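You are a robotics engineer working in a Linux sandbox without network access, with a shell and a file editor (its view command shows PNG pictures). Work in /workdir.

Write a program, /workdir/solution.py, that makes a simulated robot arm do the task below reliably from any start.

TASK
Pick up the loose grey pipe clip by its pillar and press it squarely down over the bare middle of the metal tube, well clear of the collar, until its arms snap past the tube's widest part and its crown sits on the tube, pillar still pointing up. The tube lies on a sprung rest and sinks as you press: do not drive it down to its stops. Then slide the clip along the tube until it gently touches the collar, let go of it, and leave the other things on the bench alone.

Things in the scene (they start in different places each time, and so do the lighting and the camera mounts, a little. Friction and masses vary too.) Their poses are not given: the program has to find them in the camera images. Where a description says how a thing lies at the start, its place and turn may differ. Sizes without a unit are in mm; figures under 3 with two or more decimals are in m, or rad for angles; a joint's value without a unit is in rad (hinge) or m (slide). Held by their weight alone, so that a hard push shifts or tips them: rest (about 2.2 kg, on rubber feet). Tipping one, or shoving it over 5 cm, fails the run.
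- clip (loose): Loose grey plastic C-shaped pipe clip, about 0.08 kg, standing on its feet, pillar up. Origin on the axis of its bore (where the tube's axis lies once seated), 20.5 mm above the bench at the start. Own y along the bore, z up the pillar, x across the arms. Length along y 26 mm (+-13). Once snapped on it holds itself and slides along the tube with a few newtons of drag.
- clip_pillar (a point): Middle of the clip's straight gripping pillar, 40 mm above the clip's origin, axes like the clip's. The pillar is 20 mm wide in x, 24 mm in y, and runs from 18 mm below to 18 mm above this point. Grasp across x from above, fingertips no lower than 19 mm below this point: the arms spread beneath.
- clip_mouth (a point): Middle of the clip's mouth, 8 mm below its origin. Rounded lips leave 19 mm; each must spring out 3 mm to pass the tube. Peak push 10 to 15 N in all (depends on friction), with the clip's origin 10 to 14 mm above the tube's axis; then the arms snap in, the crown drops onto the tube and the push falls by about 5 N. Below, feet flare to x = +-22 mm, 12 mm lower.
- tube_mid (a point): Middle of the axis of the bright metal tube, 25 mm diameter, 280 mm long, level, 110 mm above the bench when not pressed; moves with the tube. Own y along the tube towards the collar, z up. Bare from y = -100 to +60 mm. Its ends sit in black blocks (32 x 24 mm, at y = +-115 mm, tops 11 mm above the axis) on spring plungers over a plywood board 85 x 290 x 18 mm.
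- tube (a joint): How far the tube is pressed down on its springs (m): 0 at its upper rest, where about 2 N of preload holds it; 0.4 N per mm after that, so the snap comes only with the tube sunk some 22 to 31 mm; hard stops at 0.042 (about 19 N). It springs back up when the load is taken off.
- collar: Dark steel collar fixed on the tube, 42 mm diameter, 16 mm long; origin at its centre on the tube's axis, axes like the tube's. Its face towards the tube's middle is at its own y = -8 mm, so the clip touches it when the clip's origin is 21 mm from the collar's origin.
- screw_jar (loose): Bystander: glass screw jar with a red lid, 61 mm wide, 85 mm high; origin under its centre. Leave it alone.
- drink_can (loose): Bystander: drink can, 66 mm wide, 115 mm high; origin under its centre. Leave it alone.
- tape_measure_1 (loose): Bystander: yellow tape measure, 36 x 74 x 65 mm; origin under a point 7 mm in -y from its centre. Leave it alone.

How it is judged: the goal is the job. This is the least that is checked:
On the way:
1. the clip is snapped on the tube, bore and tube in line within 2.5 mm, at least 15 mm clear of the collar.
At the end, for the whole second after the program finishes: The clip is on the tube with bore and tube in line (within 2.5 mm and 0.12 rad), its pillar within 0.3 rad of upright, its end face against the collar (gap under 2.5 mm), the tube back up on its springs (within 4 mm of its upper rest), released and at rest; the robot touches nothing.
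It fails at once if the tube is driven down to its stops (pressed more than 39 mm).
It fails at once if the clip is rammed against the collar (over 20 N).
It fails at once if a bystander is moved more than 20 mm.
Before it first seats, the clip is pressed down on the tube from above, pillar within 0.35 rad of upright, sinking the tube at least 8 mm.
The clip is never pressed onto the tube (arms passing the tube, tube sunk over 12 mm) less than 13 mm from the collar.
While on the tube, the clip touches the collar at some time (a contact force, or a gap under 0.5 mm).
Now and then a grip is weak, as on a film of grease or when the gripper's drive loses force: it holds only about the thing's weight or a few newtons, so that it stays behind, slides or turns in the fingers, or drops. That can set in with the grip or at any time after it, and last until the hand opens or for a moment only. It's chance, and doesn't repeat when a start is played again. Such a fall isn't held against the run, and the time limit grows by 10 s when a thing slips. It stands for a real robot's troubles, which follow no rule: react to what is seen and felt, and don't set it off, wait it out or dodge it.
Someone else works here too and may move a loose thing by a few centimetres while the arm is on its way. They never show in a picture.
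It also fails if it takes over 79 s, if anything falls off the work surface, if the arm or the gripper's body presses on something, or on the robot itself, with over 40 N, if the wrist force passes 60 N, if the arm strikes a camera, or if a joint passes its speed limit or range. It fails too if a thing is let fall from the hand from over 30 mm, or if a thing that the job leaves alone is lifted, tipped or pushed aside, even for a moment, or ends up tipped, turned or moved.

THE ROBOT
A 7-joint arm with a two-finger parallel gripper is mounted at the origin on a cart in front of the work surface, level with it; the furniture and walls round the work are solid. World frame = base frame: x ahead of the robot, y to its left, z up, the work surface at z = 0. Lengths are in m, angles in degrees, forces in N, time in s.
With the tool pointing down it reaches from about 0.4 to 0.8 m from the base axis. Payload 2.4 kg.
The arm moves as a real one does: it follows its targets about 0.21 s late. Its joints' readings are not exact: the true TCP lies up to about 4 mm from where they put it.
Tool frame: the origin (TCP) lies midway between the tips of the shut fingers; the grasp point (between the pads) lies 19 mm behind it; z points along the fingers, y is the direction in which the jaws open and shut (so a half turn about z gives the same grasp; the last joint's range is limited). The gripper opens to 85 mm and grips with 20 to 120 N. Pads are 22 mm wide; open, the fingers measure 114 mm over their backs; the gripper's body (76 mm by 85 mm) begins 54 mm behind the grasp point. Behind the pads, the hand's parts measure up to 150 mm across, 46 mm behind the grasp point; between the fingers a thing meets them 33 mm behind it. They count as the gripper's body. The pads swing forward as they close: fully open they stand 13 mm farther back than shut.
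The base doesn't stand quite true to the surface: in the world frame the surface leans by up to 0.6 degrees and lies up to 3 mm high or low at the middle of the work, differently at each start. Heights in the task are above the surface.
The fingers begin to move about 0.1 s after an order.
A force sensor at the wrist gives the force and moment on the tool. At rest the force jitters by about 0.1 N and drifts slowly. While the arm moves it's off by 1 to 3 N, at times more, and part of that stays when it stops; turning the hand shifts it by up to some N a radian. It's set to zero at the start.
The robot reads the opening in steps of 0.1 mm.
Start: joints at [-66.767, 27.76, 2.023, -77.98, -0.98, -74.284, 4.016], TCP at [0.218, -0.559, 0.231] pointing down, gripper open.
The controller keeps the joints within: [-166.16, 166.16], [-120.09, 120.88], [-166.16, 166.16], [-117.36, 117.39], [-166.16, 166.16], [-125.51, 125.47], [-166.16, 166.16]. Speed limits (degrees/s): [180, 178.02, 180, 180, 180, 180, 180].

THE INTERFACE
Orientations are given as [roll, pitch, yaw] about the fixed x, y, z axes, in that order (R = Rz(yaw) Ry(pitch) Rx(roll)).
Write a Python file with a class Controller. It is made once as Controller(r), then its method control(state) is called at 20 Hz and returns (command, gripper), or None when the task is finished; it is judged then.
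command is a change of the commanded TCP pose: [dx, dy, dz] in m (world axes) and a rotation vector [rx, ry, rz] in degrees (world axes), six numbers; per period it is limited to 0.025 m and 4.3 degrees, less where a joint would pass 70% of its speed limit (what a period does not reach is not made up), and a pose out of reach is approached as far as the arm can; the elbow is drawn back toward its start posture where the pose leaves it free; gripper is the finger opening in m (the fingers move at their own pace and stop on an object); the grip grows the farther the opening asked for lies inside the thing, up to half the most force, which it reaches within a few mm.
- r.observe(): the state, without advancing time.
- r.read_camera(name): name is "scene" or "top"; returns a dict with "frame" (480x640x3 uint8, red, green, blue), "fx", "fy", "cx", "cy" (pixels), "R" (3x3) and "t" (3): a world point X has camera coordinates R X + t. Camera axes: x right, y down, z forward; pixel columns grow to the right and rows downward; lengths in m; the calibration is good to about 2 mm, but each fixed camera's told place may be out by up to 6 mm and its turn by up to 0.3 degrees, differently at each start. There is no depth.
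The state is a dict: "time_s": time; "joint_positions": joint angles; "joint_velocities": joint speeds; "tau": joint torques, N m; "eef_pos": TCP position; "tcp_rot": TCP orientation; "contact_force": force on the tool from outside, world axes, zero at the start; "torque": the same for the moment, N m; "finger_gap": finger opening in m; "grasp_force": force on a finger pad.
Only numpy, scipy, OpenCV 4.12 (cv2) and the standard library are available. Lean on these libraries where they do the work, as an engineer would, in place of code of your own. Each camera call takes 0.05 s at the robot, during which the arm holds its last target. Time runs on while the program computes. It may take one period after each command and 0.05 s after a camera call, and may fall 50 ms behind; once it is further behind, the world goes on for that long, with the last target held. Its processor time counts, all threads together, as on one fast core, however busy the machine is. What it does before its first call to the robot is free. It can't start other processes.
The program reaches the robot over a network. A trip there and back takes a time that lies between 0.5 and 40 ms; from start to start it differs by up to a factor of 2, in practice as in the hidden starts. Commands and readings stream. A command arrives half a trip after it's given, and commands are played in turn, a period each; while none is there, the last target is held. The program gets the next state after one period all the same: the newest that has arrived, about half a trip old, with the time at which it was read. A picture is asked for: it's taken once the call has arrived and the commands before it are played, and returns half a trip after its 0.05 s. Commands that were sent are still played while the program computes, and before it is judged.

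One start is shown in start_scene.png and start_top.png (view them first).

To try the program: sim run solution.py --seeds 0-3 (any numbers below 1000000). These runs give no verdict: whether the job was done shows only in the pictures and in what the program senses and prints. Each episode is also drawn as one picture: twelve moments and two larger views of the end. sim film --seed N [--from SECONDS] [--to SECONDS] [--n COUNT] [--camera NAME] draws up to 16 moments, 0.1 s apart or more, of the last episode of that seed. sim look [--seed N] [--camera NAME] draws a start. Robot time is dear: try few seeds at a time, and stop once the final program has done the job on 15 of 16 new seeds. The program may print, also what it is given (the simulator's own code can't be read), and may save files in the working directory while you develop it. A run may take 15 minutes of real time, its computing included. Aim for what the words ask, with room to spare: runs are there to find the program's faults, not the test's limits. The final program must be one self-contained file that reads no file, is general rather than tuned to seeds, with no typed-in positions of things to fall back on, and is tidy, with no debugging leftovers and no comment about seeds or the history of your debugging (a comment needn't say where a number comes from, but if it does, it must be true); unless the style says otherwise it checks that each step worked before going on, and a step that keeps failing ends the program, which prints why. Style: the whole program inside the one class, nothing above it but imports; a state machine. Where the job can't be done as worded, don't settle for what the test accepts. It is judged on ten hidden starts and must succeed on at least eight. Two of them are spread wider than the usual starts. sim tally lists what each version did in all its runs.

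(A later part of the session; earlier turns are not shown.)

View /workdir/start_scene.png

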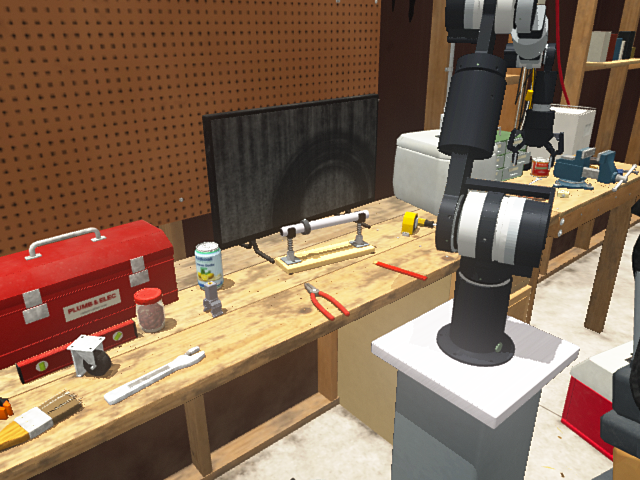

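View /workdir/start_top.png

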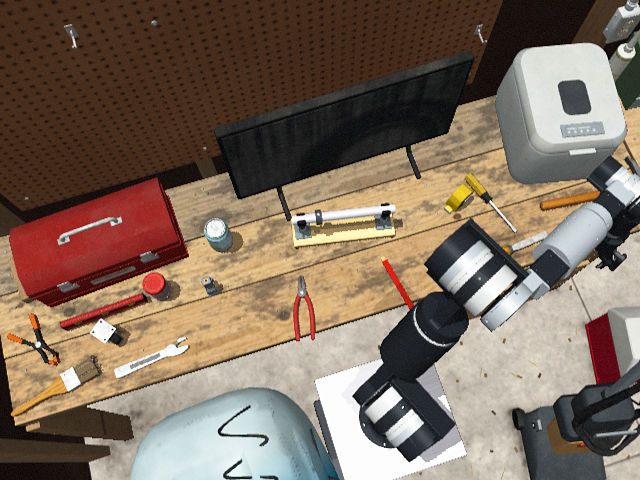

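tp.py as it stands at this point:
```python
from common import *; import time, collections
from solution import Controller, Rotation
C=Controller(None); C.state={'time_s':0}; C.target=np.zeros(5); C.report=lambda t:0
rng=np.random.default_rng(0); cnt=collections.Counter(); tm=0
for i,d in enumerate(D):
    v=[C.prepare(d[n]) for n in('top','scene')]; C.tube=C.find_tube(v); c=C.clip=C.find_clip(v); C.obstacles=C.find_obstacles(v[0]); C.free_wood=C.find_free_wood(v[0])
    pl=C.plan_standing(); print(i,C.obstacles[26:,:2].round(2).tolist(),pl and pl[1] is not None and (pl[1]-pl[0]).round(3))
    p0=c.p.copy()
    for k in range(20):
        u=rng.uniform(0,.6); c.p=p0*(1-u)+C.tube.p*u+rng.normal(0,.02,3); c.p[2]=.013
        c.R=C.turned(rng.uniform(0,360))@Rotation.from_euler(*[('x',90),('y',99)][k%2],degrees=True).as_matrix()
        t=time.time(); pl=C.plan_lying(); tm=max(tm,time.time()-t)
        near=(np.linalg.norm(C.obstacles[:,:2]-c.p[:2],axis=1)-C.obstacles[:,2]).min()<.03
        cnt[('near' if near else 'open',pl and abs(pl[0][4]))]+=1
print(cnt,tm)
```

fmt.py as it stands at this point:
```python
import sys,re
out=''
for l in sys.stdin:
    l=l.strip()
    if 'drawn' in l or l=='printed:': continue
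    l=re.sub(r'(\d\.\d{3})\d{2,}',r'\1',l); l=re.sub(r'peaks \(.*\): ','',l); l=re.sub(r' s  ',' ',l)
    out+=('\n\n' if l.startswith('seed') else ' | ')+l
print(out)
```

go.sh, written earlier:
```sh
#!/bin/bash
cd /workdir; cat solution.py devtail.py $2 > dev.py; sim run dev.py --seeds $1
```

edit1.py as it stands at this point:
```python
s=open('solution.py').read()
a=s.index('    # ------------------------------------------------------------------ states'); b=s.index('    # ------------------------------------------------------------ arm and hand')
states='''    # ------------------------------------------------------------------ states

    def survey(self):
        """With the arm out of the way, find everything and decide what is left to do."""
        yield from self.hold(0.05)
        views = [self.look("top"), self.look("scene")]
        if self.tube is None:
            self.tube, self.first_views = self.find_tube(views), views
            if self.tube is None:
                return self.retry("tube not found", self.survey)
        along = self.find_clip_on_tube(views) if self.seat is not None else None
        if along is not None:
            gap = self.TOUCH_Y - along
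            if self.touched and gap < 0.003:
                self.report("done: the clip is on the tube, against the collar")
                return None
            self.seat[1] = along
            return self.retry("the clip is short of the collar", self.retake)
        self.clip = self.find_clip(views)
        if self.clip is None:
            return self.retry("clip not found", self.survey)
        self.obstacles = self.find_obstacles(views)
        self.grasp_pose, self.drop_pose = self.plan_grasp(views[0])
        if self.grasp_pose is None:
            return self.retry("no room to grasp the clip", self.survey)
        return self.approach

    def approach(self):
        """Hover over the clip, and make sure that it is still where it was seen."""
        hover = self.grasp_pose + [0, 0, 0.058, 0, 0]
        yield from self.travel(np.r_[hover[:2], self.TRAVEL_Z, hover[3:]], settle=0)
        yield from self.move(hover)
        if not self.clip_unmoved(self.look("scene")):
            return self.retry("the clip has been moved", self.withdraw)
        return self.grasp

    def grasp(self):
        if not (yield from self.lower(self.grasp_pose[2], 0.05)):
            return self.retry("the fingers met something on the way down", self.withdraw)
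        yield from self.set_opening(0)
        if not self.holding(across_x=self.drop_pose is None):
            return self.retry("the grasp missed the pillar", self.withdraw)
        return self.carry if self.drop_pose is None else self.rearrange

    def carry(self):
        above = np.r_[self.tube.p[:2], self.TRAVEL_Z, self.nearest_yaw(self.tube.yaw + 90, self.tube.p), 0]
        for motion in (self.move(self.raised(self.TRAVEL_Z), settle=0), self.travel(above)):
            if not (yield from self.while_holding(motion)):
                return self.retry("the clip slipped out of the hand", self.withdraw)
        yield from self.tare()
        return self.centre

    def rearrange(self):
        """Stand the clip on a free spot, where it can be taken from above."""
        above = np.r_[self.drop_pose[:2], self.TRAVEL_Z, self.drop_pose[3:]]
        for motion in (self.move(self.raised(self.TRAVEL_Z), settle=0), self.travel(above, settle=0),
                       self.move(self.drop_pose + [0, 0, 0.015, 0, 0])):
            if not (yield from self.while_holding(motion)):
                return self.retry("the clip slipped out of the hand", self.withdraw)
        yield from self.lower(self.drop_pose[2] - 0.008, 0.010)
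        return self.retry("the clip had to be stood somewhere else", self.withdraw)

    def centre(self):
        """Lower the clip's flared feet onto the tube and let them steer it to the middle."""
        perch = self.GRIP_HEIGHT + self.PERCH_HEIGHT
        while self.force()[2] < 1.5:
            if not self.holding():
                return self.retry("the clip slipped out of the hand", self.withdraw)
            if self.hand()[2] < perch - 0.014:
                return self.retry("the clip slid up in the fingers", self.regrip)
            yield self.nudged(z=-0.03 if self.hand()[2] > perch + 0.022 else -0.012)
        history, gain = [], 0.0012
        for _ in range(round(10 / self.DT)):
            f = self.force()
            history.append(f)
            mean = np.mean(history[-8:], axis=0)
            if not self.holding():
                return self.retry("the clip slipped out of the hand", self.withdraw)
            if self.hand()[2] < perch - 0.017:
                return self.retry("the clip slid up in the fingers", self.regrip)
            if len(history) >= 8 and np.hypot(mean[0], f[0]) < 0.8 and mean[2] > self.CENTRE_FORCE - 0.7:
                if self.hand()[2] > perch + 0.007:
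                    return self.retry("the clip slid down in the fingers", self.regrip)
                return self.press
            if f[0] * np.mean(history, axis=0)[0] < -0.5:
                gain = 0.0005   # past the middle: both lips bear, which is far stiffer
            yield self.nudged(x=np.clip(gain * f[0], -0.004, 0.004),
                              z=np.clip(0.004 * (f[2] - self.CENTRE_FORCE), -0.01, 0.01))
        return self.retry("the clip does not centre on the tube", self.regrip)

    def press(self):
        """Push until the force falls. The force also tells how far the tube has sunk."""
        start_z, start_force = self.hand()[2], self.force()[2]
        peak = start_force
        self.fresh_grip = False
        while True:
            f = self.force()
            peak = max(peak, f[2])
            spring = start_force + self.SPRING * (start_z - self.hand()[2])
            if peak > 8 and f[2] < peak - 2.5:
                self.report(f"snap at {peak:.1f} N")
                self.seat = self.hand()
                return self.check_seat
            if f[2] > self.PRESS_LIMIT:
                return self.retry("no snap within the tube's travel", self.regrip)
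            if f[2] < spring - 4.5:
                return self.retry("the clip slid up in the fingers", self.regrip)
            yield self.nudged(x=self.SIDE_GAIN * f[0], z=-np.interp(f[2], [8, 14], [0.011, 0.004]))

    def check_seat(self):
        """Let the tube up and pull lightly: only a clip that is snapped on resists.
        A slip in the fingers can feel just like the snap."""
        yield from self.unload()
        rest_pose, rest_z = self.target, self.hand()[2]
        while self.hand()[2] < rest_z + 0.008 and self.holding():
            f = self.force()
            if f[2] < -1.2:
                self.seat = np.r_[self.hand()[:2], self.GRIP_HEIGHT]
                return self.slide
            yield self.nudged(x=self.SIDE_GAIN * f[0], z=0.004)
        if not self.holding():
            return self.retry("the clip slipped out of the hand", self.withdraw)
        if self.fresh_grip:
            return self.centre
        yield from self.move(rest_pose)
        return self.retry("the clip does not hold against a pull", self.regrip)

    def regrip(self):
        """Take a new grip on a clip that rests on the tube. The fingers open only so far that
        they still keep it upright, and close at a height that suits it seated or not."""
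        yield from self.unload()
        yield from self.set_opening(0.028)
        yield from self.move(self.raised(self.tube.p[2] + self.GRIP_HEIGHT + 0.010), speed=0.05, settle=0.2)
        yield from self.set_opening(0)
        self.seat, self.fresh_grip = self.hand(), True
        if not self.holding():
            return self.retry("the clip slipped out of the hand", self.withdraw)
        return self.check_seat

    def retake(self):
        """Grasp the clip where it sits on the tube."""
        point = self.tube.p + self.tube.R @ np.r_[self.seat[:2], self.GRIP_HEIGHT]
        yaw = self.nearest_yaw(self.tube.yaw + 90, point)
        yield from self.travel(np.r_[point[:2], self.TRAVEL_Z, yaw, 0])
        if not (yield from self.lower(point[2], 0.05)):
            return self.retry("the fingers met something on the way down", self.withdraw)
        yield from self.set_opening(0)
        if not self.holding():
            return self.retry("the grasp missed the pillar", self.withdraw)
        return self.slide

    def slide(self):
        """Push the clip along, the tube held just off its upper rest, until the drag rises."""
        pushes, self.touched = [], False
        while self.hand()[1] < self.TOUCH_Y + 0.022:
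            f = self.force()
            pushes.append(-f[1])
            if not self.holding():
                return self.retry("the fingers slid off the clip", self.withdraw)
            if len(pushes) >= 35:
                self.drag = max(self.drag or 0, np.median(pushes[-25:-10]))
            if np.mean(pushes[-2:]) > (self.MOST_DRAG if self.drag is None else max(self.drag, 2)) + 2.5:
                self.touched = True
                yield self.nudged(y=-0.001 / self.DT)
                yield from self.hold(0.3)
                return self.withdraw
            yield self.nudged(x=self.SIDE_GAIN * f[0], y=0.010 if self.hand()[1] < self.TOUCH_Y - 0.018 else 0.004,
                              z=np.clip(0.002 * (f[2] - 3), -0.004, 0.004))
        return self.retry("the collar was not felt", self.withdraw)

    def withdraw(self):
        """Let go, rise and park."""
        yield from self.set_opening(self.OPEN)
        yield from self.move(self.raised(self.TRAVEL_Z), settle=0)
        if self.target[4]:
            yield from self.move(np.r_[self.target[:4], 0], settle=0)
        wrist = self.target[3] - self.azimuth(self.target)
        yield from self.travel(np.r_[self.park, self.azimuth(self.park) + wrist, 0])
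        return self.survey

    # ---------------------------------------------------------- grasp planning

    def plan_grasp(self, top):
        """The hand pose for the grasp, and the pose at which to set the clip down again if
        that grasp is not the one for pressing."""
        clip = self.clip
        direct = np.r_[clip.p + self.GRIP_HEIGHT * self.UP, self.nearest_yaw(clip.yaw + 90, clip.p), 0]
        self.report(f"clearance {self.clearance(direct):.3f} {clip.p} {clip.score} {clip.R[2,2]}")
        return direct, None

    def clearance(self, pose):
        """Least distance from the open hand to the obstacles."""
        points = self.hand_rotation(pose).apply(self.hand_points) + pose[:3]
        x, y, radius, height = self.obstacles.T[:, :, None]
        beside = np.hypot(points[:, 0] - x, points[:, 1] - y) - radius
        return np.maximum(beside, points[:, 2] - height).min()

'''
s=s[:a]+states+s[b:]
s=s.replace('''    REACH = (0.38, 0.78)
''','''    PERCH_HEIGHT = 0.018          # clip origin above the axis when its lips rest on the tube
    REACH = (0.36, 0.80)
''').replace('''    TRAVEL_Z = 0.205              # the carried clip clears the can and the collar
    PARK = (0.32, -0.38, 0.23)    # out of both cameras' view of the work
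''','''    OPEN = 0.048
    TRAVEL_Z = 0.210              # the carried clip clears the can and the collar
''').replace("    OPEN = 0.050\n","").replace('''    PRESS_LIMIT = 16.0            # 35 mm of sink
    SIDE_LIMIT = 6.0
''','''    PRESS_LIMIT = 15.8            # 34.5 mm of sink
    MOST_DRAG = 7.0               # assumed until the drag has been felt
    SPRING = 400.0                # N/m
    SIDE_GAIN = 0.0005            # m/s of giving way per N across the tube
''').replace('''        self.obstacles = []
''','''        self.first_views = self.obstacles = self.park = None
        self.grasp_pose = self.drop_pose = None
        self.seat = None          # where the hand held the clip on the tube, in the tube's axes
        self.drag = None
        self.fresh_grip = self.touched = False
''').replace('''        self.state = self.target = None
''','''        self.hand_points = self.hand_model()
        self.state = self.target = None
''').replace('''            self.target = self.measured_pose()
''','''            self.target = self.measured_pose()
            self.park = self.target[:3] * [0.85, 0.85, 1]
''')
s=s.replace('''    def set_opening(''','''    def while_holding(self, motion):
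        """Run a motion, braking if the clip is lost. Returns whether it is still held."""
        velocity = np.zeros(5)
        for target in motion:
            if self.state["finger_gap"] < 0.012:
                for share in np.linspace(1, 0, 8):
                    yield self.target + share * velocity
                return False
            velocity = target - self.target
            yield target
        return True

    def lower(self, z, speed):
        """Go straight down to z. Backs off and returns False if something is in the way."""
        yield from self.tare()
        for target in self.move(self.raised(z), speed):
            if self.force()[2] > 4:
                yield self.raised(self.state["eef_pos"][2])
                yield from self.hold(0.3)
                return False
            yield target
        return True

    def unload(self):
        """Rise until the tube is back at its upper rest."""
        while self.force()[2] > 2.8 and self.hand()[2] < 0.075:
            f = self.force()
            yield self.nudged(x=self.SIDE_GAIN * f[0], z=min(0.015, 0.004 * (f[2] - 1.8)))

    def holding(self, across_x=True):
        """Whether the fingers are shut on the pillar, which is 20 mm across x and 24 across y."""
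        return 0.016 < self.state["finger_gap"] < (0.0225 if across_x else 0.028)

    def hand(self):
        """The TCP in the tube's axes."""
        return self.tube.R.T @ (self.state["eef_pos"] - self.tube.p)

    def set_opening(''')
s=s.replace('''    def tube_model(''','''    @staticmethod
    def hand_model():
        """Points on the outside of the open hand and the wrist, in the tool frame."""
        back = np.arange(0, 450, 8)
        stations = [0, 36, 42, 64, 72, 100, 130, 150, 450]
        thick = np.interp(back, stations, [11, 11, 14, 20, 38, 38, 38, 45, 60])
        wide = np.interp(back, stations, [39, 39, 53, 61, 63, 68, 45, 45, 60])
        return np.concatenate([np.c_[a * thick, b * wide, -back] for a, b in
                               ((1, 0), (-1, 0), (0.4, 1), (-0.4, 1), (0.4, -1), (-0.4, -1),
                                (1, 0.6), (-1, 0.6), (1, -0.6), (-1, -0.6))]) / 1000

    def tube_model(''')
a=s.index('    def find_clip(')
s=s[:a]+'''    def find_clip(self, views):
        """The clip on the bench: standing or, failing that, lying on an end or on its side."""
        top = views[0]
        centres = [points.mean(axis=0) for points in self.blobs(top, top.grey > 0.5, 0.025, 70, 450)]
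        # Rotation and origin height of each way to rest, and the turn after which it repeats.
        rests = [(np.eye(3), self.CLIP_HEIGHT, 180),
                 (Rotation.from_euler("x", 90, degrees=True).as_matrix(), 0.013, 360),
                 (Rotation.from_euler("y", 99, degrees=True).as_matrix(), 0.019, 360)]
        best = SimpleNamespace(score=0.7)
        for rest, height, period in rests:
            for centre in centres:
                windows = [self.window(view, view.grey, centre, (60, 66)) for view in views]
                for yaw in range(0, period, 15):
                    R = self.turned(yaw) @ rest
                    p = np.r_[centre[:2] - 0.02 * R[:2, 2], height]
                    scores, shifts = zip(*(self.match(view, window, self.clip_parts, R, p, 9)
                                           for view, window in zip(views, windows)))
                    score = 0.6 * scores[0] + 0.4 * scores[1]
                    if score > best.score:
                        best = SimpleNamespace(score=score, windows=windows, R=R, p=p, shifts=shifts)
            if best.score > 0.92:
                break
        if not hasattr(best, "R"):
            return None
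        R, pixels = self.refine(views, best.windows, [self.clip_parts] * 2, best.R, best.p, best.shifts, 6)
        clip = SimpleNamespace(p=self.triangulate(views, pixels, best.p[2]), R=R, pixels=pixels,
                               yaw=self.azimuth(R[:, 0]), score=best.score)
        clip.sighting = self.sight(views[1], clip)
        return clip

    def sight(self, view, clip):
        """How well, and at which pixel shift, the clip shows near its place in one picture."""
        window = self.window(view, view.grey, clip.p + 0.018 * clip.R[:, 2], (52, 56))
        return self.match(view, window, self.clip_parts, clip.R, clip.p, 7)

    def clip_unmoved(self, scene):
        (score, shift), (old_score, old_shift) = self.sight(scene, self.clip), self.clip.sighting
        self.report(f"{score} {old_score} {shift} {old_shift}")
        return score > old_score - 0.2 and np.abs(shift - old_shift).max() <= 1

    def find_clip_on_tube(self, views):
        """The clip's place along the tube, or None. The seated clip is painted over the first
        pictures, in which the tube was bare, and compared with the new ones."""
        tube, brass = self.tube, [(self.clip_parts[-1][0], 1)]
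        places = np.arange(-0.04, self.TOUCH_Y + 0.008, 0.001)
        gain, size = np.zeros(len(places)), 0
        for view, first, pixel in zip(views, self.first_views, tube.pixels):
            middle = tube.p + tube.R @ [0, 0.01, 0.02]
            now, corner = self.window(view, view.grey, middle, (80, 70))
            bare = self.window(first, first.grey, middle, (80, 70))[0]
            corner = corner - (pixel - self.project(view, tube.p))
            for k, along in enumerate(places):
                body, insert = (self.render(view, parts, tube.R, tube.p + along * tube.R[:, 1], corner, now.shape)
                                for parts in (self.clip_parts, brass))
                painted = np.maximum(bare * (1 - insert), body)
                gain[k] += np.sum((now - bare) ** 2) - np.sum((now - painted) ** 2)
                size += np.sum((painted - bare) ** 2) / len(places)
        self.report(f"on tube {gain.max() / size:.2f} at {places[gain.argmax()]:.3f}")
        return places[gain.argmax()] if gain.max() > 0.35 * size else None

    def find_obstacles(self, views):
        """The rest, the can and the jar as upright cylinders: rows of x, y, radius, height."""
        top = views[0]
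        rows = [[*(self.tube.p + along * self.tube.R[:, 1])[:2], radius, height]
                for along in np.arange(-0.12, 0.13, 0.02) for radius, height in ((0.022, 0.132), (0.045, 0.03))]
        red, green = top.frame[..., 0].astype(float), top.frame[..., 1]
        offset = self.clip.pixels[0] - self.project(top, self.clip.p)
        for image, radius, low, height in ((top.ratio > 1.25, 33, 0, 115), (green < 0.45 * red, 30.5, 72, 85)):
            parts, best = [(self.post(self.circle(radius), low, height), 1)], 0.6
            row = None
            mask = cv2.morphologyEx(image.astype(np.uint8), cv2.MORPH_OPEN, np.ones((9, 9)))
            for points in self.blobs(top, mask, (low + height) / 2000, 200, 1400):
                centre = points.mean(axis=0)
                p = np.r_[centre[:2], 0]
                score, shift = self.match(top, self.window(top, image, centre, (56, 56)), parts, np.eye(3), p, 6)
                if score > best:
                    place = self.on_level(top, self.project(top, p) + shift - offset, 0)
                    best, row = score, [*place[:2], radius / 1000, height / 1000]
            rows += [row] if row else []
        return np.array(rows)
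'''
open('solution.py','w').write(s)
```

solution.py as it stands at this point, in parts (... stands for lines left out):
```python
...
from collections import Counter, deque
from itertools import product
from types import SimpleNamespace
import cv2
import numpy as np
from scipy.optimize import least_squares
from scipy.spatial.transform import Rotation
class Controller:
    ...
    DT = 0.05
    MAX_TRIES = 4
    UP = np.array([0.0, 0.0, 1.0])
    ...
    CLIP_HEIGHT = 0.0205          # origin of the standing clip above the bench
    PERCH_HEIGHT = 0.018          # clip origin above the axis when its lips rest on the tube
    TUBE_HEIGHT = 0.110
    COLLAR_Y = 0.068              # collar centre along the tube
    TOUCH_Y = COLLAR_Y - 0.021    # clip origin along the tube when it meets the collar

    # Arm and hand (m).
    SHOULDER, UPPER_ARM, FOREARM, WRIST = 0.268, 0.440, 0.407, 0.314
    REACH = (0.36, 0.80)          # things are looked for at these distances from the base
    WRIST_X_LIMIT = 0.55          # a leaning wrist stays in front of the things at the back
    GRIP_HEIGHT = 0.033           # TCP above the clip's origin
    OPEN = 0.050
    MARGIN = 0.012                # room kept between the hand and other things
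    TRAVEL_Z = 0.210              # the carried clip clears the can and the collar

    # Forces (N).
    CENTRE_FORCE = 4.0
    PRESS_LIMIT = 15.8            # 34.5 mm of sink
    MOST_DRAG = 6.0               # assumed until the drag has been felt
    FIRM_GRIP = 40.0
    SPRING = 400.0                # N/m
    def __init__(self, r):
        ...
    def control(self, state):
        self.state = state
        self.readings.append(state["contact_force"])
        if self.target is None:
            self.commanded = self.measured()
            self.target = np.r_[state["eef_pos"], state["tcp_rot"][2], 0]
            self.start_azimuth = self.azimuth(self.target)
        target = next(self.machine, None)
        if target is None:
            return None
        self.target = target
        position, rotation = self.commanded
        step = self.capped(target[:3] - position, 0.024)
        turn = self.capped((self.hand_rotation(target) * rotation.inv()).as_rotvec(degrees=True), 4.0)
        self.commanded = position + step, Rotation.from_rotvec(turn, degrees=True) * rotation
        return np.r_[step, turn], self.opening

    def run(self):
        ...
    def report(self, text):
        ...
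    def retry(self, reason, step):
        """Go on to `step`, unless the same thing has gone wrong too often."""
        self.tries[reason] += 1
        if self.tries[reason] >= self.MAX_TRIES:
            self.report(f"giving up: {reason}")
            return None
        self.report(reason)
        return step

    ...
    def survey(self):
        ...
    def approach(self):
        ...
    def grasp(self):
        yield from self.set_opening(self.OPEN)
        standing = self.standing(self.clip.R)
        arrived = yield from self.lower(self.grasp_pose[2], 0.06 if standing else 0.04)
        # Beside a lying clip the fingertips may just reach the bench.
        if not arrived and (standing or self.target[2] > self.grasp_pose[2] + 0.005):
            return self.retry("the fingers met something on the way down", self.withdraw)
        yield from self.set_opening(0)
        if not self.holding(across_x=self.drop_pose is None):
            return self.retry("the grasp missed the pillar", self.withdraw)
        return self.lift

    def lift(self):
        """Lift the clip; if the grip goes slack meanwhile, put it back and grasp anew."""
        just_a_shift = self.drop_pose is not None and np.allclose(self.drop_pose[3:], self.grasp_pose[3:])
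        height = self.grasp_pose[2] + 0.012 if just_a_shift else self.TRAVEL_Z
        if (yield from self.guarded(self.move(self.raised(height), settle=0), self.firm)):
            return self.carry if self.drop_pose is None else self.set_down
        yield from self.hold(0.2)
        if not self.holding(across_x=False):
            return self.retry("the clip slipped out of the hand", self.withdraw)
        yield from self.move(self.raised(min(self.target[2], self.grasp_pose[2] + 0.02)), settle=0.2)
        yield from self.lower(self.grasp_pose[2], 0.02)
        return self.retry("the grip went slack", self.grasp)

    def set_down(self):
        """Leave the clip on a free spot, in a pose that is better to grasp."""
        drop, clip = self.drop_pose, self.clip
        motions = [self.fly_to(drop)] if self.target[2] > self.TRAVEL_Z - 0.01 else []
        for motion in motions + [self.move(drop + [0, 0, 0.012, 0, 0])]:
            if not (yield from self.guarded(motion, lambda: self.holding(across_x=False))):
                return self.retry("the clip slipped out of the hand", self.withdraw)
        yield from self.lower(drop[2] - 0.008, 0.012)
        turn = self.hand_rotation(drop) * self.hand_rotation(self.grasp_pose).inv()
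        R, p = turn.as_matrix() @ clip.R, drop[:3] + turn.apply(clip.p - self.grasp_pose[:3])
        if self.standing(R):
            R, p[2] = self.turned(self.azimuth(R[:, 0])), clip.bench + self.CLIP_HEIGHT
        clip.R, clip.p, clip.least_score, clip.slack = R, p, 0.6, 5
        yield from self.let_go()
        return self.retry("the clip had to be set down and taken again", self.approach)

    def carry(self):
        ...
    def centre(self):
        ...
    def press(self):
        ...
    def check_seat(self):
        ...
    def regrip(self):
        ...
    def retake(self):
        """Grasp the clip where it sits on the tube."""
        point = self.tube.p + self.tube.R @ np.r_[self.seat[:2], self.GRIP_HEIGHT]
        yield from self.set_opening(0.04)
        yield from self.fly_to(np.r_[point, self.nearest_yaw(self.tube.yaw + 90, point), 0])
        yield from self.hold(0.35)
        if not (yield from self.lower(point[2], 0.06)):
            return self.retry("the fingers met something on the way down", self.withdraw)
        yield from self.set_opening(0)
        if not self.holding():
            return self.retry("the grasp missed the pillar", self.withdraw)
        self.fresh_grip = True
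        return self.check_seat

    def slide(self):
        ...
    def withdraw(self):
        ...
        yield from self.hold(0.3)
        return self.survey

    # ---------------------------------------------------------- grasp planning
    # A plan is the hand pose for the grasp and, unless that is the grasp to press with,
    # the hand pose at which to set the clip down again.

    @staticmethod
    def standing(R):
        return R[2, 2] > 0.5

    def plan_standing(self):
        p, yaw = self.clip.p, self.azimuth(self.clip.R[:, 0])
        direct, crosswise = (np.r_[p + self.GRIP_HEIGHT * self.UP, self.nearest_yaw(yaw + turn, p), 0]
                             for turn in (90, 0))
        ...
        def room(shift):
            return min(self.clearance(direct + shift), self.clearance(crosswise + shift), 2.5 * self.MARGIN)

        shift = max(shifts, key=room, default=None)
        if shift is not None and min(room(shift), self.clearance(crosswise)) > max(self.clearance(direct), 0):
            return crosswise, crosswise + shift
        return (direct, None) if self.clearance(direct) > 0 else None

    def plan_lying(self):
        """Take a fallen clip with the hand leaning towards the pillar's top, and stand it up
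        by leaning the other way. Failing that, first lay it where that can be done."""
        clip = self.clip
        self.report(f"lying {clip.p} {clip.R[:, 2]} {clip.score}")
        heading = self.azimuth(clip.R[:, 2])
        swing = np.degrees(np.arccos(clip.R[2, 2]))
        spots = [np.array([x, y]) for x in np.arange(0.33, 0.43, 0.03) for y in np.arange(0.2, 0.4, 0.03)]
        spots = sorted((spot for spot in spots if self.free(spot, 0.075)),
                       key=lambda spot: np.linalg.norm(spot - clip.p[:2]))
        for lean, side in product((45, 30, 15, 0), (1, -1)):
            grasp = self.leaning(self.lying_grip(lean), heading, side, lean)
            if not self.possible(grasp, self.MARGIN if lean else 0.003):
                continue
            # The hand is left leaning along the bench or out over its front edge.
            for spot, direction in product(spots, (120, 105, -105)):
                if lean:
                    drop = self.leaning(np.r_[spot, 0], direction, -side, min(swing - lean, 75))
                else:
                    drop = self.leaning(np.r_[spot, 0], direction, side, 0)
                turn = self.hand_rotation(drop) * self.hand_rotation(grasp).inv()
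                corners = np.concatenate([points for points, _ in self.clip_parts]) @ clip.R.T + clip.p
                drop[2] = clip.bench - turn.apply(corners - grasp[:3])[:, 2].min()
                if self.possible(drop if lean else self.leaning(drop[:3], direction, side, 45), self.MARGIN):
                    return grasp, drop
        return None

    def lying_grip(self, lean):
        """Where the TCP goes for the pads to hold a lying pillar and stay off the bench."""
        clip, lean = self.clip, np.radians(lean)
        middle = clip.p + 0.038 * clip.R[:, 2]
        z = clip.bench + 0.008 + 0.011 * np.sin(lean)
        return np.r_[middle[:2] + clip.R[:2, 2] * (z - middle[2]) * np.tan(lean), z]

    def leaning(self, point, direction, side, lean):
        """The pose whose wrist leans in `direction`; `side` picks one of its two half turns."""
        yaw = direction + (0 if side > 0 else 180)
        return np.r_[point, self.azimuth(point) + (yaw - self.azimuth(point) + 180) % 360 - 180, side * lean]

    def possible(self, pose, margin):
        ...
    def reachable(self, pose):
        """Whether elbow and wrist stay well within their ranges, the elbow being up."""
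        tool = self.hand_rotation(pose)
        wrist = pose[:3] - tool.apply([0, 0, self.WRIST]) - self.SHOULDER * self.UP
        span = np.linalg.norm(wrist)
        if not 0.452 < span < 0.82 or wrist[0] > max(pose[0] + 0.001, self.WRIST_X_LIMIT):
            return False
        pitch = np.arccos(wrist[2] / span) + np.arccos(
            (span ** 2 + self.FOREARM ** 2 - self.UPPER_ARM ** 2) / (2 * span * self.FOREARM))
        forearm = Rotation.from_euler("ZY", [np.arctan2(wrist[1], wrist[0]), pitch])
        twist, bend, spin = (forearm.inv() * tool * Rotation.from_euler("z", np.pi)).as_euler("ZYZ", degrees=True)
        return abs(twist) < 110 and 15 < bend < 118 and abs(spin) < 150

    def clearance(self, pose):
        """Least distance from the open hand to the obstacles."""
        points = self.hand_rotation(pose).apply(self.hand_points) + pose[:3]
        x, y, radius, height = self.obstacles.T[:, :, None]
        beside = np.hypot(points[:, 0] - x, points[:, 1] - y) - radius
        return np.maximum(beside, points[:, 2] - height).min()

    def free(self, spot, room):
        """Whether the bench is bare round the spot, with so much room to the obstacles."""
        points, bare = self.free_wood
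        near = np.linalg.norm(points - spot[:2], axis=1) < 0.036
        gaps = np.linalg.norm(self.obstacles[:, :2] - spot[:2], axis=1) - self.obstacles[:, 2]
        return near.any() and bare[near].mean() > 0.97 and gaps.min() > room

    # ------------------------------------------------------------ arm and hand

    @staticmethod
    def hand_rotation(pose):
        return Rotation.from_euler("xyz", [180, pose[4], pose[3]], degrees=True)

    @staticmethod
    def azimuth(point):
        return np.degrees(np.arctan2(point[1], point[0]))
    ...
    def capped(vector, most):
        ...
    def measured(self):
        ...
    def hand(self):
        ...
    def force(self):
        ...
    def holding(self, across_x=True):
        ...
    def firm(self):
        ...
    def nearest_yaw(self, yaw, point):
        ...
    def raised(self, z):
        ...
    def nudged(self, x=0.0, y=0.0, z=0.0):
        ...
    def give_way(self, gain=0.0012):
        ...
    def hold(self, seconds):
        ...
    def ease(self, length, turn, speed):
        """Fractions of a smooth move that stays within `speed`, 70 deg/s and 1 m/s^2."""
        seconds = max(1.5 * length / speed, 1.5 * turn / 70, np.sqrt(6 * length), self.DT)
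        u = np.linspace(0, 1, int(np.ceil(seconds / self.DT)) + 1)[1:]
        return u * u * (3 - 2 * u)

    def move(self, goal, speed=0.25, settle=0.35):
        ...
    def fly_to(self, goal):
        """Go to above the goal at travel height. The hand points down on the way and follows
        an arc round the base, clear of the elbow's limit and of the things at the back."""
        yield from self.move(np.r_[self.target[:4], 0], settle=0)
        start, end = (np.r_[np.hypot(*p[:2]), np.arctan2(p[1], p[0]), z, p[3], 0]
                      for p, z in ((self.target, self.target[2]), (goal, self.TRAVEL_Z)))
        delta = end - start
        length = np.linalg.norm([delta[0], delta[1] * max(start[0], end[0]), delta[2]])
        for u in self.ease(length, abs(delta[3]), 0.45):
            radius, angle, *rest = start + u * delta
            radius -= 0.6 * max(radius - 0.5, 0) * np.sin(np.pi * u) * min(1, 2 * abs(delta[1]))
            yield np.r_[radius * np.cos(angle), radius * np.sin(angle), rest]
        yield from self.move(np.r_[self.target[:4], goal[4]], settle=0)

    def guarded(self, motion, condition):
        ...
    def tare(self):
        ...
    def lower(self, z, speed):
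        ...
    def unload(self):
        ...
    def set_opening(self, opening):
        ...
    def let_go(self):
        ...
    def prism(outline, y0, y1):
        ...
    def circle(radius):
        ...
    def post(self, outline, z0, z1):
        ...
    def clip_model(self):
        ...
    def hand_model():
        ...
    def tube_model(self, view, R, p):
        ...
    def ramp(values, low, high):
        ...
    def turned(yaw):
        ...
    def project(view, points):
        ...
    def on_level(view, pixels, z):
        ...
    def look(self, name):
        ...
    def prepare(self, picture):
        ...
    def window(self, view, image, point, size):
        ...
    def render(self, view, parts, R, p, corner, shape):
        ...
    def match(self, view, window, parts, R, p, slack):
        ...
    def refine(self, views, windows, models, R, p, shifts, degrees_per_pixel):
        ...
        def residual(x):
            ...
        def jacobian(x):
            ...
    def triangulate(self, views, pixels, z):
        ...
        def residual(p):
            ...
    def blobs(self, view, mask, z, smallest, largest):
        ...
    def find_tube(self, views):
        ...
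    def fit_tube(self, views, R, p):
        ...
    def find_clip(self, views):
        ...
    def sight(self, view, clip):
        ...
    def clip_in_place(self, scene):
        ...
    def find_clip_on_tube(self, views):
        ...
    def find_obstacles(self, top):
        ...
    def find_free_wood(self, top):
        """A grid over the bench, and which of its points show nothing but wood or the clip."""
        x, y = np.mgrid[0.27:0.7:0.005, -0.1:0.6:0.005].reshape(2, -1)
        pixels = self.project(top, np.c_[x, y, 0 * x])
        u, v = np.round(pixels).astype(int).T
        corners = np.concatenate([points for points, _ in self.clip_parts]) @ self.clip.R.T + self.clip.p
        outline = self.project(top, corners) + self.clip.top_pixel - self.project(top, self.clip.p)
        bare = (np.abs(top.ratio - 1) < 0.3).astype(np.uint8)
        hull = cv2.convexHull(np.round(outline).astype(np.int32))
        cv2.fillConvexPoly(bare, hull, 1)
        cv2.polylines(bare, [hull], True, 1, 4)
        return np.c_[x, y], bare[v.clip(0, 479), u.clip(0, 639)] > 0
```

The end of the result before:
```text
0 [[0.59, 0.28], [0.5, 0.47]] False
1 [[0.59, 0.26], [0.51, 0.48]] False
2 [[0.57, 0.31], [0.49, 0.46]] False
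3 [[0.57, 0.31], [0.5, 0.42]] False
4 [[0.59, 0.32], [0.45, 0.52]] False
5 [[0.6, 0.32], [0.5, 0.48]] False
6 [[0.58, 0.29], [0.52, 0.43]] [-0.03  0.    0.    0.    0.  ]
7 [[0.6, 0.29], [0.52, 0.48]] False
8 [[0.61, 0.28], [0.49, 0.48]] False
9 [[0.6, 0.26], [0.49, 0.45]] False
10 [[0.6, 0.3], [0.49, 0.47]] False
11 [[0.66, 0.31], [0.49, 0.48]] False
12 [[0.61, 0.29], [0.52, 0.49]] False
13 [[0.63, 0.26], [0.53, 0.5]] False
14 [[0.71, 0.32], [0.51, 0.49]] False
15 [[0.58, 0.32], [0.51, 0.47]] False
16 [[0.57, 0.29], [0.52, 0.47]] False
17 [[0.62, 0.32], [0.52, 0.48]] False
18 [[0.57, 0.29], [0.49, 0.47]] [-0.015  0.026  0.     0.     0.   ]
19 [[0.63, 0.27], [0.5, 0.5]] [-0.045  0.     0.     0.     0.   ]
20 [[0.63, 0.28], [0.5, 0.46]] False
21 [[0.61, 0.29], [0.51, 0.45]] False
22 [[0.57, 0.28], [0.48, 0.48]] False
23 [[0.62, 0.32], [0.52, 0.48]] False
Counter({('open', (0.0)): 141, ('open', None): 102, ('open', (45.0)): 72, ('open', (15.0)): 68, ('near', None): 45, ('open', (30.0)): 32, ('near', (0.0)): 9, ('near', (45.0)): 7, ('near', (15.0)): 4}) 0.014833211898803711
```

```bash
cd /workdir; cat >> tp.py <<'E'
for i,d in enumerate(D):
    v=[C.prepare(d[n]) for n in('top','scene')]; C.tube=C.find_tube(v); c=C.clip=C.find_clip(v); C.obstacles=C.find_obstacles(v[0]); C.free_wood=C.find_free_wood(v[0])
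    spots=[np.array([x, y]) for x in np.arange(0.33, 0.43, 0.03) for y in np.arange(0.2, 0.4, 0.03)]
    fr=[s for s in spots if C.free(s,.075)]
    print(i,len(fr),[[sum(C.possible(C.leaning(np.r_[s,.055],dr,sd,b),.012) for s in fr) for sd in(1,-1) for dr in (120,105,-105)] for b in (45,75)])
    if i==8: print(c.p,C.azimuth(c.R[:,0]),[C.clearance(np.r_[c.p+[0,0,.033],C.azimuth(c.R[:,0])+t,0]) for t in(90,0)])
E
python3 tp.py | tail -25 | sed 's/np.[a-z]*64//g'
```

```text
0 27 [[(27), (26), (0), (26), (16), 0], [(27), (26), (0), (5), (5), 0]]
1 27 [[(26), (27), (0), (25), (16), 0], [(27), (27), (0), (5), (6), 0]]
2 28 [[(27), (27), (0), (26), (16), 0], [(28), (26), (0), (5), (4), 0]]
3 27 [[(26), (26), (0), (25), (15), 0], [(27), (25), (0), (4), (3), 0]]
4 26 [[(25), (25), (0), (24), (14), 0], [(25), (20), (0), (4), (2), 0]]
5 28 [[(27), (27), (0), (26), (16), 0], [(28), (26), (0), (5), (4), 0]]
6 28 [[(27), (28), (0), (26), (17), 0], [(28), (28), (0), (5), (6), 0]]
7 28 [[(27), (28), (0), (26), (17), 0], [(28), (28), (0), (5), (6), 0]]
8 28 [[(27), (27), (0), (26), (16), 0], [(28), (25), (0), (5), (4), 0]]
[0.5177607  0.30630379 0.01964526] 108.7154230039877 [(0.010480343435768563), (0.009645257852031866)]
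9 22 [[(21), (21), (0), (20), (10), 0], [(22), (20), (0), (4), (3), 0]]
10 28 [[(27), (27), (0), (26), (16), 0], [(28), (26), (0), (5), (4), 0]]
11 28 [[(27), (27), (0), (26), (16), 0], [(28), (25), (0), (5), (4), 0]]
12 28 [[(27), (28), (0), (26), (17), 0], [(28), (28), (0), (5), (6), 0]]
13 28 [[(27), (28), (0), (26), (17), 0], [(28), (28), (0), (5), (6), 0]]
14 27 [[(27), (27), (0), (26), (17), 0], [(27), (27), (0), (5), (6), 0]]
15 26 [[(25), (26), (0), (24), (15), 0], [(26), (26), (0), (5), (6), 0]]
16 28 [[(27), (28), (0), (26), (17), 0], [(28), (28), (0), (5), (6), 0]]
17 28 [[(27), (28), (0), (26), (17), 0], [(28), (28), (0), (5), (6), 0]]
18 27 [[(27), (26), (0), (26), (16), 0], [(27), (25), (0), (5), (4), 0]]
19 27 [[(27), (27), (0), (26), (17), 0], [(27), (26), (0), (5), (5), 0]]
20 27 [[(27), (26), (0), (26), (16), 0], [(27), (25), (0), (5), (4), 0]]
21 28 [[(27), (28), (0), (26), (17), 0], [(28), (28), (0), (5), (6), 0]]
22 28 [[(26), (27), (0), (25), (16), 0], [(27), (25), (0), (4), (4), 0]]
23 28 [[(27), (28), (0), (26), (17), 0], [(28), (28), (0), (5), (6), 0]]
```

```bash
cd /workdir; cat > edit4.py <<'E'
s=open('solution.py').read()
def rep(a,b):
    global s
    assert a in s,a
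    s=s.replace(a,b)
a=s.index("        for lean, side in product((45"); b=s.index("        return None\n\n    def lying_grip")
s=s[:a]+'''        for lean, side in product((45, 30, 15, 0, -15), (1, -1)):
            grasp = self.leaning(self.lying_grip(lean), heading, side, lean)
            if not self.possible(grasp, self.MARGIN if lean else 0.003):
                continue
            drop_lean = max(lean - swing, -75) if lean > 0 else lean
            # The hand ends up leaning out over the bench's front edge, where nothing stands.
            for spot, direction in product(spots, (120, 105)):
                drop = self.leaning(np.r_[spot, 0], direction + (180 if lean > 0 else 0), side, drop_lean)
                turn = self.hand_rotation(drop) * self.hand_rotation(grasp).inv()
                drop[2] = clip.bench - turn.apply(self.clip_corners(clip) - grasp[:3])[:, 2].min()
                following = drop if lean > 0 else self.leaning(drop[:3], direction, side, 45)
                if self.possible(drop, self.MARGIN) and self.possible(following, self.MARGIN):
                    return grasp, drop
'''+s[b:]
rep("0.011 * np.sin(lean)","0.011 * abs(np.sin(lean))")
rep("0.452 < span","0.448 < span")
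rep('''        corners = np.concatenate([points for points, _ in self.clip_parts]) @ self.clip.R.T + self.clip.p
        outline = self.project(top, corners) + self''','''        outline = self.project(top, self.clip_corners(self.clip)) + self''')
rep('''    @staticmethod
    def hand_model''','''    def clip_corners(self, clip):
        return np.concatenate([points for points, _ in self.clip_parts]) @ clip.R.T + clip.p

    @staticmethod
    def hand_model''')
open('solution.py','w').write(s)
E
python3 edit4.py; python3 tp.py | grep Counter| sed 's/np.float64//g'
cat > inj_drop.py <<'E'

_Dev=Controller
class Controller(_Dev):
    t0=None; done=False
    def control(s,st):
        out=super().control(st)
        if out is None: return None
        if s.tag=='carry' and s.t0 is None: s.t0=st['time_s']+0.5
        if s.t0 is not None and s.t0<st['time_s']<s.t0+0.15: return out[0],0.024
        return out
E
./go.sh 4-7 inj_drop.py | python3 fmt.py
```

```text
Counter({('open', (0.0)): 142, ('open', (15.0)): 105, ('open', (45.0)): 74, ('open', None): 64, ('near', None): 45, ('open', (30.0)): 30, ('near', (0.0)): 9, ('near', (45.0)): 7, ('near', (15.0)): 4}) 0.013455390930175781


seed 4: stopped at 79.00 s: out of time (79.0 s, 0.78 s of it while the program computed) | {'wrist_N': 23.61, 'joint_speed': 0.36} | 0.0 survey | 0.0 approach | 0.0 clearance 0.046 [0.453 0.340 0.021] 0.975 | 5.6 0.979 0.790 [-1. -1.] [-1. -1.] | 5.6 grasp | 8.9 lift | 9.9 carry | 10.9 the clip slipped out of the hand | 10.9 withdraw | 14.1 survey | 14.2 approach | 14.2 lying [0.498 0.169 0.013] [ 2.604e-01 -9.654e-01  2.220e-16] 0.968 | 17.9 0.962 0.761 [-1. -1.] [-1. -1.] | 17.9 grasp | 22.4 lift | 23.6 set_down | 33.7 the clip had to be set down and taken again | 33.7 approach | 33.7 lying [0.439      0.167 0.013] [-5.000e-01  8.660e-01  2.220e-16] 0.968 | 36.2 0.952 0.6 [ 1. -1.] [-1. -1.] | 36.2 grasp | 40.7 lift | 41.9 set_down | 53.3 the clip had to be set down and taken again | 53.3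 approach | 53.3 clearance 0.117 [0.421 0.197 0.021] 0.968 | 55.7 0.928 0.6 [ 1. -1.] [-1. -1.] | 55.7 grasp | 59.4 lift | 60.4 carry | 62.6 centre | 67.8 press | 71.2 the push falls from 13.0 N | 71.2 check_seat | 73.6 slide | key 0.1627

seed 5: stopped at 79.00 s: out of time (79.0 s, 1.18 s of it while the program computed) | {'wrist_N': 25.76, 'joint_speed': 0.39} | 0.0 survey | 0.0 approach | 0.0 clearance 0.093 [0.399 0.315 0.021] 0.967 | 5.6 0.950 0.757 [-1. -1.] [-1. -1.] | 5.6 grasp | 8.9 lift | 9.9 carry | 10.9 the clip slipped out of the hand | 10.9 withdraw | 14.2 survey | 14.2 approach | 14.2 lying [0.424 0.189 0.013] [-6.659e-01 -7.459e-01  2.220e-16] 0.914 | 21.0 0.893 0.693 [-1.  0.] [-1. -1.] | 21.0 grasp | 25.5 lift | 26.7 set_down | 35.4 the clip had to be set down and taken again | 35.4 approach | 35.4 lying [0.409 0.196 0.013] [-5.000e-01  8.660e-01  2.358e-16] 0.914 | 42.0 0.964 0.6 [ 0. -1.] [-1. -1.] | 42.0 grasp | 46.4 lift | 47.6 set_down | 59.1 the clip had to be set down and taken again | 59.1 approach | 59.1 clearance 0.058 [0.391 0.197 0.020] 0.914 | 61.5 0.795 0.6 [ 0. -2.] [-1. -1.] | 61.5 grasp | 65.3 lift | 66.3 carry | 68.1 centre | 71.4 press | 75.7 the push falls from 14.2 N | 75.7 check_seat | key 0.1524 | 78.5 slide

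seed 6: stopped at 79.00 s: out of time (79.0 s, 1.04 s of it while the program computed) | {'wrist_N': 25.41, 'joint_speed': 0.52} | 0.0 survey | 0.0 approach | 0.0 clearance 0.009 [0.485 0.334 0.021 ] 0.933 | 5.5 0.860 0.658 [-1. -1.] [-1. -1.] | 5.5 grasp | 8.8 lift | 9.1 set_down | 13.9 the clip had to be set down and taken again | 13.9 approach | 13.9 clearance 0.032 [0.455 0.334 0.021 ] 0.933 | 17.1 0.908 0.6 [-1. -2.] [-1. -1.] | 17.1 grasp | 20.8 lift | 21.8 carry | 22.8 the clip slipped out of the hand | 22.8 withdraw | 26.0 survey | 26.1 approach | 26.1 lying [0.584 0.155 0.019] [ 0.946 -0.283 -0.156] 0.940 | 30.4 0.893 0.696 [-1. -1.] [-1. -1.] | 30.4 grasp | 34.9 lift | 36.1 set_down | 44.8 the clip had to be set down and taken again | 44.8 approach | 44.8 lying [0.438 0.167  0.020] [-0.493  0.855 -0.156] 0.940 | 47.3 0.929 0.6 [-1. -3.] [-1. -1.] | 47.3 grasp | 51.7 lift | 52.9 set_down | 63.9 the clip had to be set down and taken again | 63.9 approach | 63.9 clearance 0.053 [0.421 0.197 0.021] 0.940 | 68.3 0.929 0.6 [-2. -2.] [-1. -1.] | 68.3 grasp | 72.0 lift | 73.0 carry | 75.0 centre | key 0.1184

seed 7: stopped at 79.00 s: out of time (79.0 s, 1.24 s of it while the program computed) | {'wrist_N': 19.83, 'joint_speed': 0.49} | 0.0 survey | 0.0 approach | 0.0 clearance 0.061 [0.439 0.350 0.020] 0.937 | 5.7 0.900 0.698 [1. 1.] [1. 1.] | 5.7 grasp | 9.0 lift | 10.0 carry | 11.0 the clip slipped out of the hand | 11.0 withdraw | 14.2 survey | 14.3 approach | 14.3 lying [0.413 0.193 0.018] [-0.806 -0.569 -0.156] 0.943 | 20.8 0.951 0.743 [1. 1.] [1. 1.] | 20.8 grasp | 25.2 lift | 26.4 set_down | 34.8 the clip had to be set down and taken again | 34.8 approach | 34.8 lying [0.439 0.166 0.018] [-0.493  0.855 -0.156] 0.943 | 41.4 0.961 0.6 [2. 1.] [1. 1.] | 41.4 grasp | 45.8 lift | 47.0 set_down | 58.3 the clip had to be set down and taken again | 58.3 approach | 58.3 clearance 0.054 [0.421 0.197 0.019] 0.943 | 62.6 0.794 0.6 [2. 1.] [1. 1.] | 62.6 grasp |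 66.4 lift | 67.4 carry | 69.3 centre | 72.5 press | 76.0 the push falls from 13.2 N | 76.0 check_seat | key 0.1668 | 78.2 slide | 4 run
```

```bash
cd /workdir; cat > edit5.py <<'E'
s=open('solution.py').read()
def rep(a,b):
    global s
    assert a in s,a
    s=s.replace(a,b)
a=s.index("    def plan_lying"); b=s.index("    def lying_grip")
s=s[:a]+'''    def plan_lying(self):
        """Take a fallen clip with the hand leaning towards the pillar's top, and stand it up
        by leaning the other way, the wrist out over the bench's front edge."""
        clip = self.clip
        self.report(f"lying {clip.p} {clip.R[:, 2]} {clip.score}")
        heading, swing = self.azimuth(clip.R[:, 2]), np.degrees(np.arccos(clip.R[2, 2]))
        spots = [np.array([x, y, 0.05]) for x in np.arange(0.32, 0.42, 0.02) for y in np.arange(0.28, 0.42, 0.03)]
        spots = [spot for spot in spots if self.free(spot, 0.075) and np.hypot(*spot[:2]) > 0.46]
        plans = []
        for lean, side in product((45, 30, 15, 0), (1, -1)):
            grasp = self.leaning(self.lying_grip(lean), heading, side, lean)
            if not self.possible(grasp, self.MARGIN if lean else 0.003):
                continue
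            for direction, spot in product((120, 135), spots):
                drop = self.leaning(spot, direction, -side, min(swing - lean, 86))
                turn = self.hand_rotation(drop) * self.hand_rotation(grasp).inv()
                drop[2] = clip.bench - turn.apply(self.clip_corners(clip) - grasp[:3])[:, 2].min()
                if self.possible(drop, self.MARGIN) and self.clears_bench(drop):
                    turning = abs(grasp[3] - self.target[3]) + abs(drop[3] - grasp[3])
                    plans.append((turning - 2 * lean, grasp, drop))
                    break
        if plans:
            return min(plans, key=lambda plan: plan[0])[1:]
        # Too near the base or an obstacle for that: lean away and draw it clear first.
        for lean, side, distance, angle in product((-15, -30), (1, -1), (0.04, 0.06), range(0, 360, 30)):
            grasp = self.leaning(self.lying_grip(lean), heading, side, lean)
            shift = np.r_[self.turned(angle)[:2, 0] * distance, 0, 0, 0]
            following = self.leaning(self.lying_grip(0), heading, side, 0) + shift
            if (self.possible(grasp, 0.003) and self.possible(grasp + shift, self.MARGIN)
                    and self.possible(following, self.MARGIN) and self.free(following, 0.03)):
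                return grasp, grasp + shift
        return None

'''+s[b:]
rep("middle = clip.p + 0.038","middle = clip.p + 0.040")
rep('''    def free(self''','''    def clears_bench(self, pose):
        points = self.hand_rotation(pose).apply(self.hand_points) + pose[:3]
        return points[points[:, 0] > self.BENCH_FRONT - self.MARGIN, 2].min() > self.MARGIN

    def free(self''')
rep("    GRIP_HEIGHT =","    BENCH_FRONT = 0.26\n    GRIP_HEIGHT =")
a=s.index('        """Fractions of a smooth'); b=s.index("    def move(")
s=s[:a]+'''        """Fractions of a move that ramps up to `speed` or 75 deg/s and down again."""
        periods = int(max(length / speed, turn / 75) / self.DT) + 1
        profile = np.convolve(np.ones(periods), np.ones(min(periods + 2, 9)))
        return np.cumsum(profile) / profile.sum()

'''+s[b:]
rep("self.ease(length, abs(delta[3]), 0.45)","self.ease(length, max(abs(delta[3]), 0.75 * abs(delta[3] - np.degrees(delta[1]))), 0.42)")
rep("0.06 if standing else 0.04","0.05 if standing else 0.035")
rep("self.lower(drop[2] - 0.008, 0.012)","self.lower(drop[2] - 0.008, 0.008)")
rep("self.lower(self.grasp_pose[2], 0.02)","self.lower(self.grasp_pose[2], 0.012)")
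rep("self.lower(point[2], 0.06)","self.lower(point[2], 0.05)")
rep("self.move(drop + [0, 0, 0.012, 0, 0])","self.move(drop + [0, 0, 0.010, 0, 0])")
open('solution.py','w').write(s)
E
python3 edit5.py; python3 tp.py | grep Counter| sed 's/np.float64//g'; ./go.sh 4-7 inj_drop.py | python3 fmt.py
```

```text
Counter({('open', (0.0)): 142, ('open', (15.0)): 113, ('open', (45.0)): 73, ('open', None): 53, ('near', None): 43, ('open', (30.0)): 34, ('near', (0.0)): 11, ('near', (45.0)): 7, ('near', (15.0)): 4}) 0.040166378021240234


seed 4: ran (68.14 s, 0.86 s of it while the program computed) | {'wrist_N': 11.74, 'joint_speed': 0.27} | 0.0 survey | 0.0 approach | 0.0 clearance 0.046 [0.453 0.340 0.021] 0.975 | 5.1 0.979 0.790 [-1. -1.] [-1. -1.] | 5.1 grasp | 8.5 lift | 9.5 carry | 10.5 the clip slipped out of the hand | 10.5 withdraw | 14.0 survey | 14.0 approach | 14.0 lying [0.474 0.177 0.013] [ 4.284e-01 -9.035e-01  2.220e-16] 0.921 | 18.3 0.951 0.749 [-1. -1.] [-1. -1.] | 18.3 grasp | 22.7 lift | 23.9 set_down | 33.0 the clip had to be set down and taken again | 33.0 approach | 33.0 clearance 0.076 [0.338  0.401 0.021] 0.921 | 35.8 0.963 0.6 [0. 0.] [-1. -1.] | 35.8 grasp | 39.7 lift | 40.8 carry | 43.5 centre | 50.2 press | 53.5 the push falls from 12.8 N | 53.5 check_seat | 55.8 slide | 63.0 withdraw | touch at [ 7.2 45.3 30.3] drag 3.267 | 66.6 survey | 66.7 on tube 0.97 at 0.046 | 66.7 done: the clip is on the tube, against the collar | key 0.1627

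seed 5: ran (78.81 s, 1.26 s of it while the program computed) | {'wrist_N': 18.33, 'joint_speed': 0.29} | 0.0 survey | 0.0 approach | 0.0 clearance 0.093 [0.399 0.315 0.021] 0.967 | 5.2 0.950 0.757 [-1. -1.] [-1. -1.] | 5.2 grasp | 8.6 lift | 9.6 carry | 10.7 the clip slipped out of the hand | 10.7 withdraw | 14.1 survey | 14.1 approach | 14.1 lying [0.428 0.184 0.013] [-6.383e-01 -7.697e-01  2.220e-16] 0.878 | 20.2 0.897 0.708 [-1. -1.] [-1. -1.] | 20.2 grasp | 24.6 lift | 24.7 set_down | 29.9 the clip had to be set down and taken again | 29.9 approach | 29.9 lying [0.428 0.224 0.013] [-6.383e-01 -7.697e-01  2.220e-16] 0.878 | 32.1 0.973 0.6 [-2. -1.] [-1. -1.] | 32.1 grasp | 36.5 lift | 37.7 set_down | 46.4 the clip had to be set down and taken again | 46.4 approach | 46.4 clearance 0.117 [0.316 0.346 0.021] 0.878 | 49.4 0.964 0.6 [-2. -1.] [-1. -1.] | 49.4 grasp | 53.2 lift | 54.3 carry | 56.5 centre | 59.8 press | 64.1 the push falls from 14.4 N | 64.1 check_seat | 66.6 slide | 73.5 withdraw | touch at [ 0.7 44.5 28.6] drag 4.349 | 77.2 survey | 77.3 on tube 0.96 at 0.046 | 77.3 done: the clip is on the tube, against the collar | key 0.1524

seed 6: ran (78.93 s, 0.9 s of it while the program computed) | {'wrist_N': 13.84, 'joint_speed': 0.47} | 0.0 survey | 0.0 approach | 0.0 clearance 0.009 [0.485 0.334 0.021 ] 0.933 | 5.0 0.859 0.658 [-1. -1.] [-1. -1.] | 5.0 grasp | 8.4 lift | 8.6 set_down | 13.4 the clip had to be set down and taken again | 13.4 approach | 13.4 clearance 0.032 [0.455 0.334 0.021 ] 0.933 | 16.5 0.917 0.6 [-1. -2.] [-1. -1.] | 16.5 grasp | 20.4 lift | 21.4 carry | 22.4 the clip slipped out of the hand | 22.4 withdraw | 25.8 survey | 25.9 approach | 25.9 lying [0.581  0.193 0.013] [ 5.504e-01 -8.348e-01  2.220e-16] 0.941 | 30.1 0.962 0.764 [-1. -1.] [-1. -1.] | 30.1 grasp | 34.5 lift | 35.7 set_down | 43.9 the clip had to be set down and taken again | 43.9 approach | 43.9 clearance 0.109 [0.316 0.406 0.021] 0.941 | 46.9 0.974 0.6 [-3. -2.] [-1.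 -1.] | 46.9 grasp | 50.7 lift | 51.8 carry | 54.3 centre | 59.4 press | 63.7 the push falls from 14.5 N | 63.7 check_seat | 66.7 slide | 73.8 withdraw | touch at [-4.5 45.2 28.2] drag 4.398 | key 0.1184 | 77.4 survey | 77.4 on tube 1.03 at 0.047 | 77.4 done: the clip is on the tube, against the collar | key 0.1184

seed 7: ran (79.26 s, 1.26 s of it while the program computed) | {'wrist_N': 15.74, 'joint_speed': 0.49} | 0.0 survey | 0.0 approach | 0.0 clearance 0.061 [0.439 0.350 0.020] 0.937 | 5.2 0.901 0.698 [1. 1.] [1. 1.] | 5.2 grasp | 8.6 lift | 9.7 carry | 10.7 the clip slipped out of the hand | 10.7 withdraw | 14.1 survey | 14.1 approach | 14.1 lying [0.415 0.192 0.018] [-0.827 -0.539 -0.156] 0.962 | 19.8 0.947 0.742 [1. 1.] [1. 1.] | 19.8 grasp | 24.2 lift | 24.3 set_down | 29.4 the clip had to be set down and taken again | 29.4 approach | 29.4 lying [0.455 0.192 0.018] [-0.827 -0.539 -0.156] 0.962 | 31.6 0.856 0.6 [2. 1.] [1. 1.] | 31.6 grasp | 35.9 lift | 37.2 set_down | 45.6 the clip had to be set down and taken again | 45.6 approach | 45.6 clearance 0.167 [0.313 0.351 0.019] 0.962 | 50.1 0.958 0.6 [-1.  4.] [1. 1.] | 50.1 grasp | 54.0 lift | 55.0 carry | 57.4 centre | 60.8 press | 64.2 the push falls from 12.9 N | 64.2 check_seat | 66.5 slide | 74.1 withdraw | touch at [-0.2 46.7 29. ] drag 3.549 | key 0.1668 | 77.7 survey | 77.8 on tube 1.03 at 0.047 | 77.8 done: the clip is on the tube, against the collar | key 0.1668 | 4 run
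```

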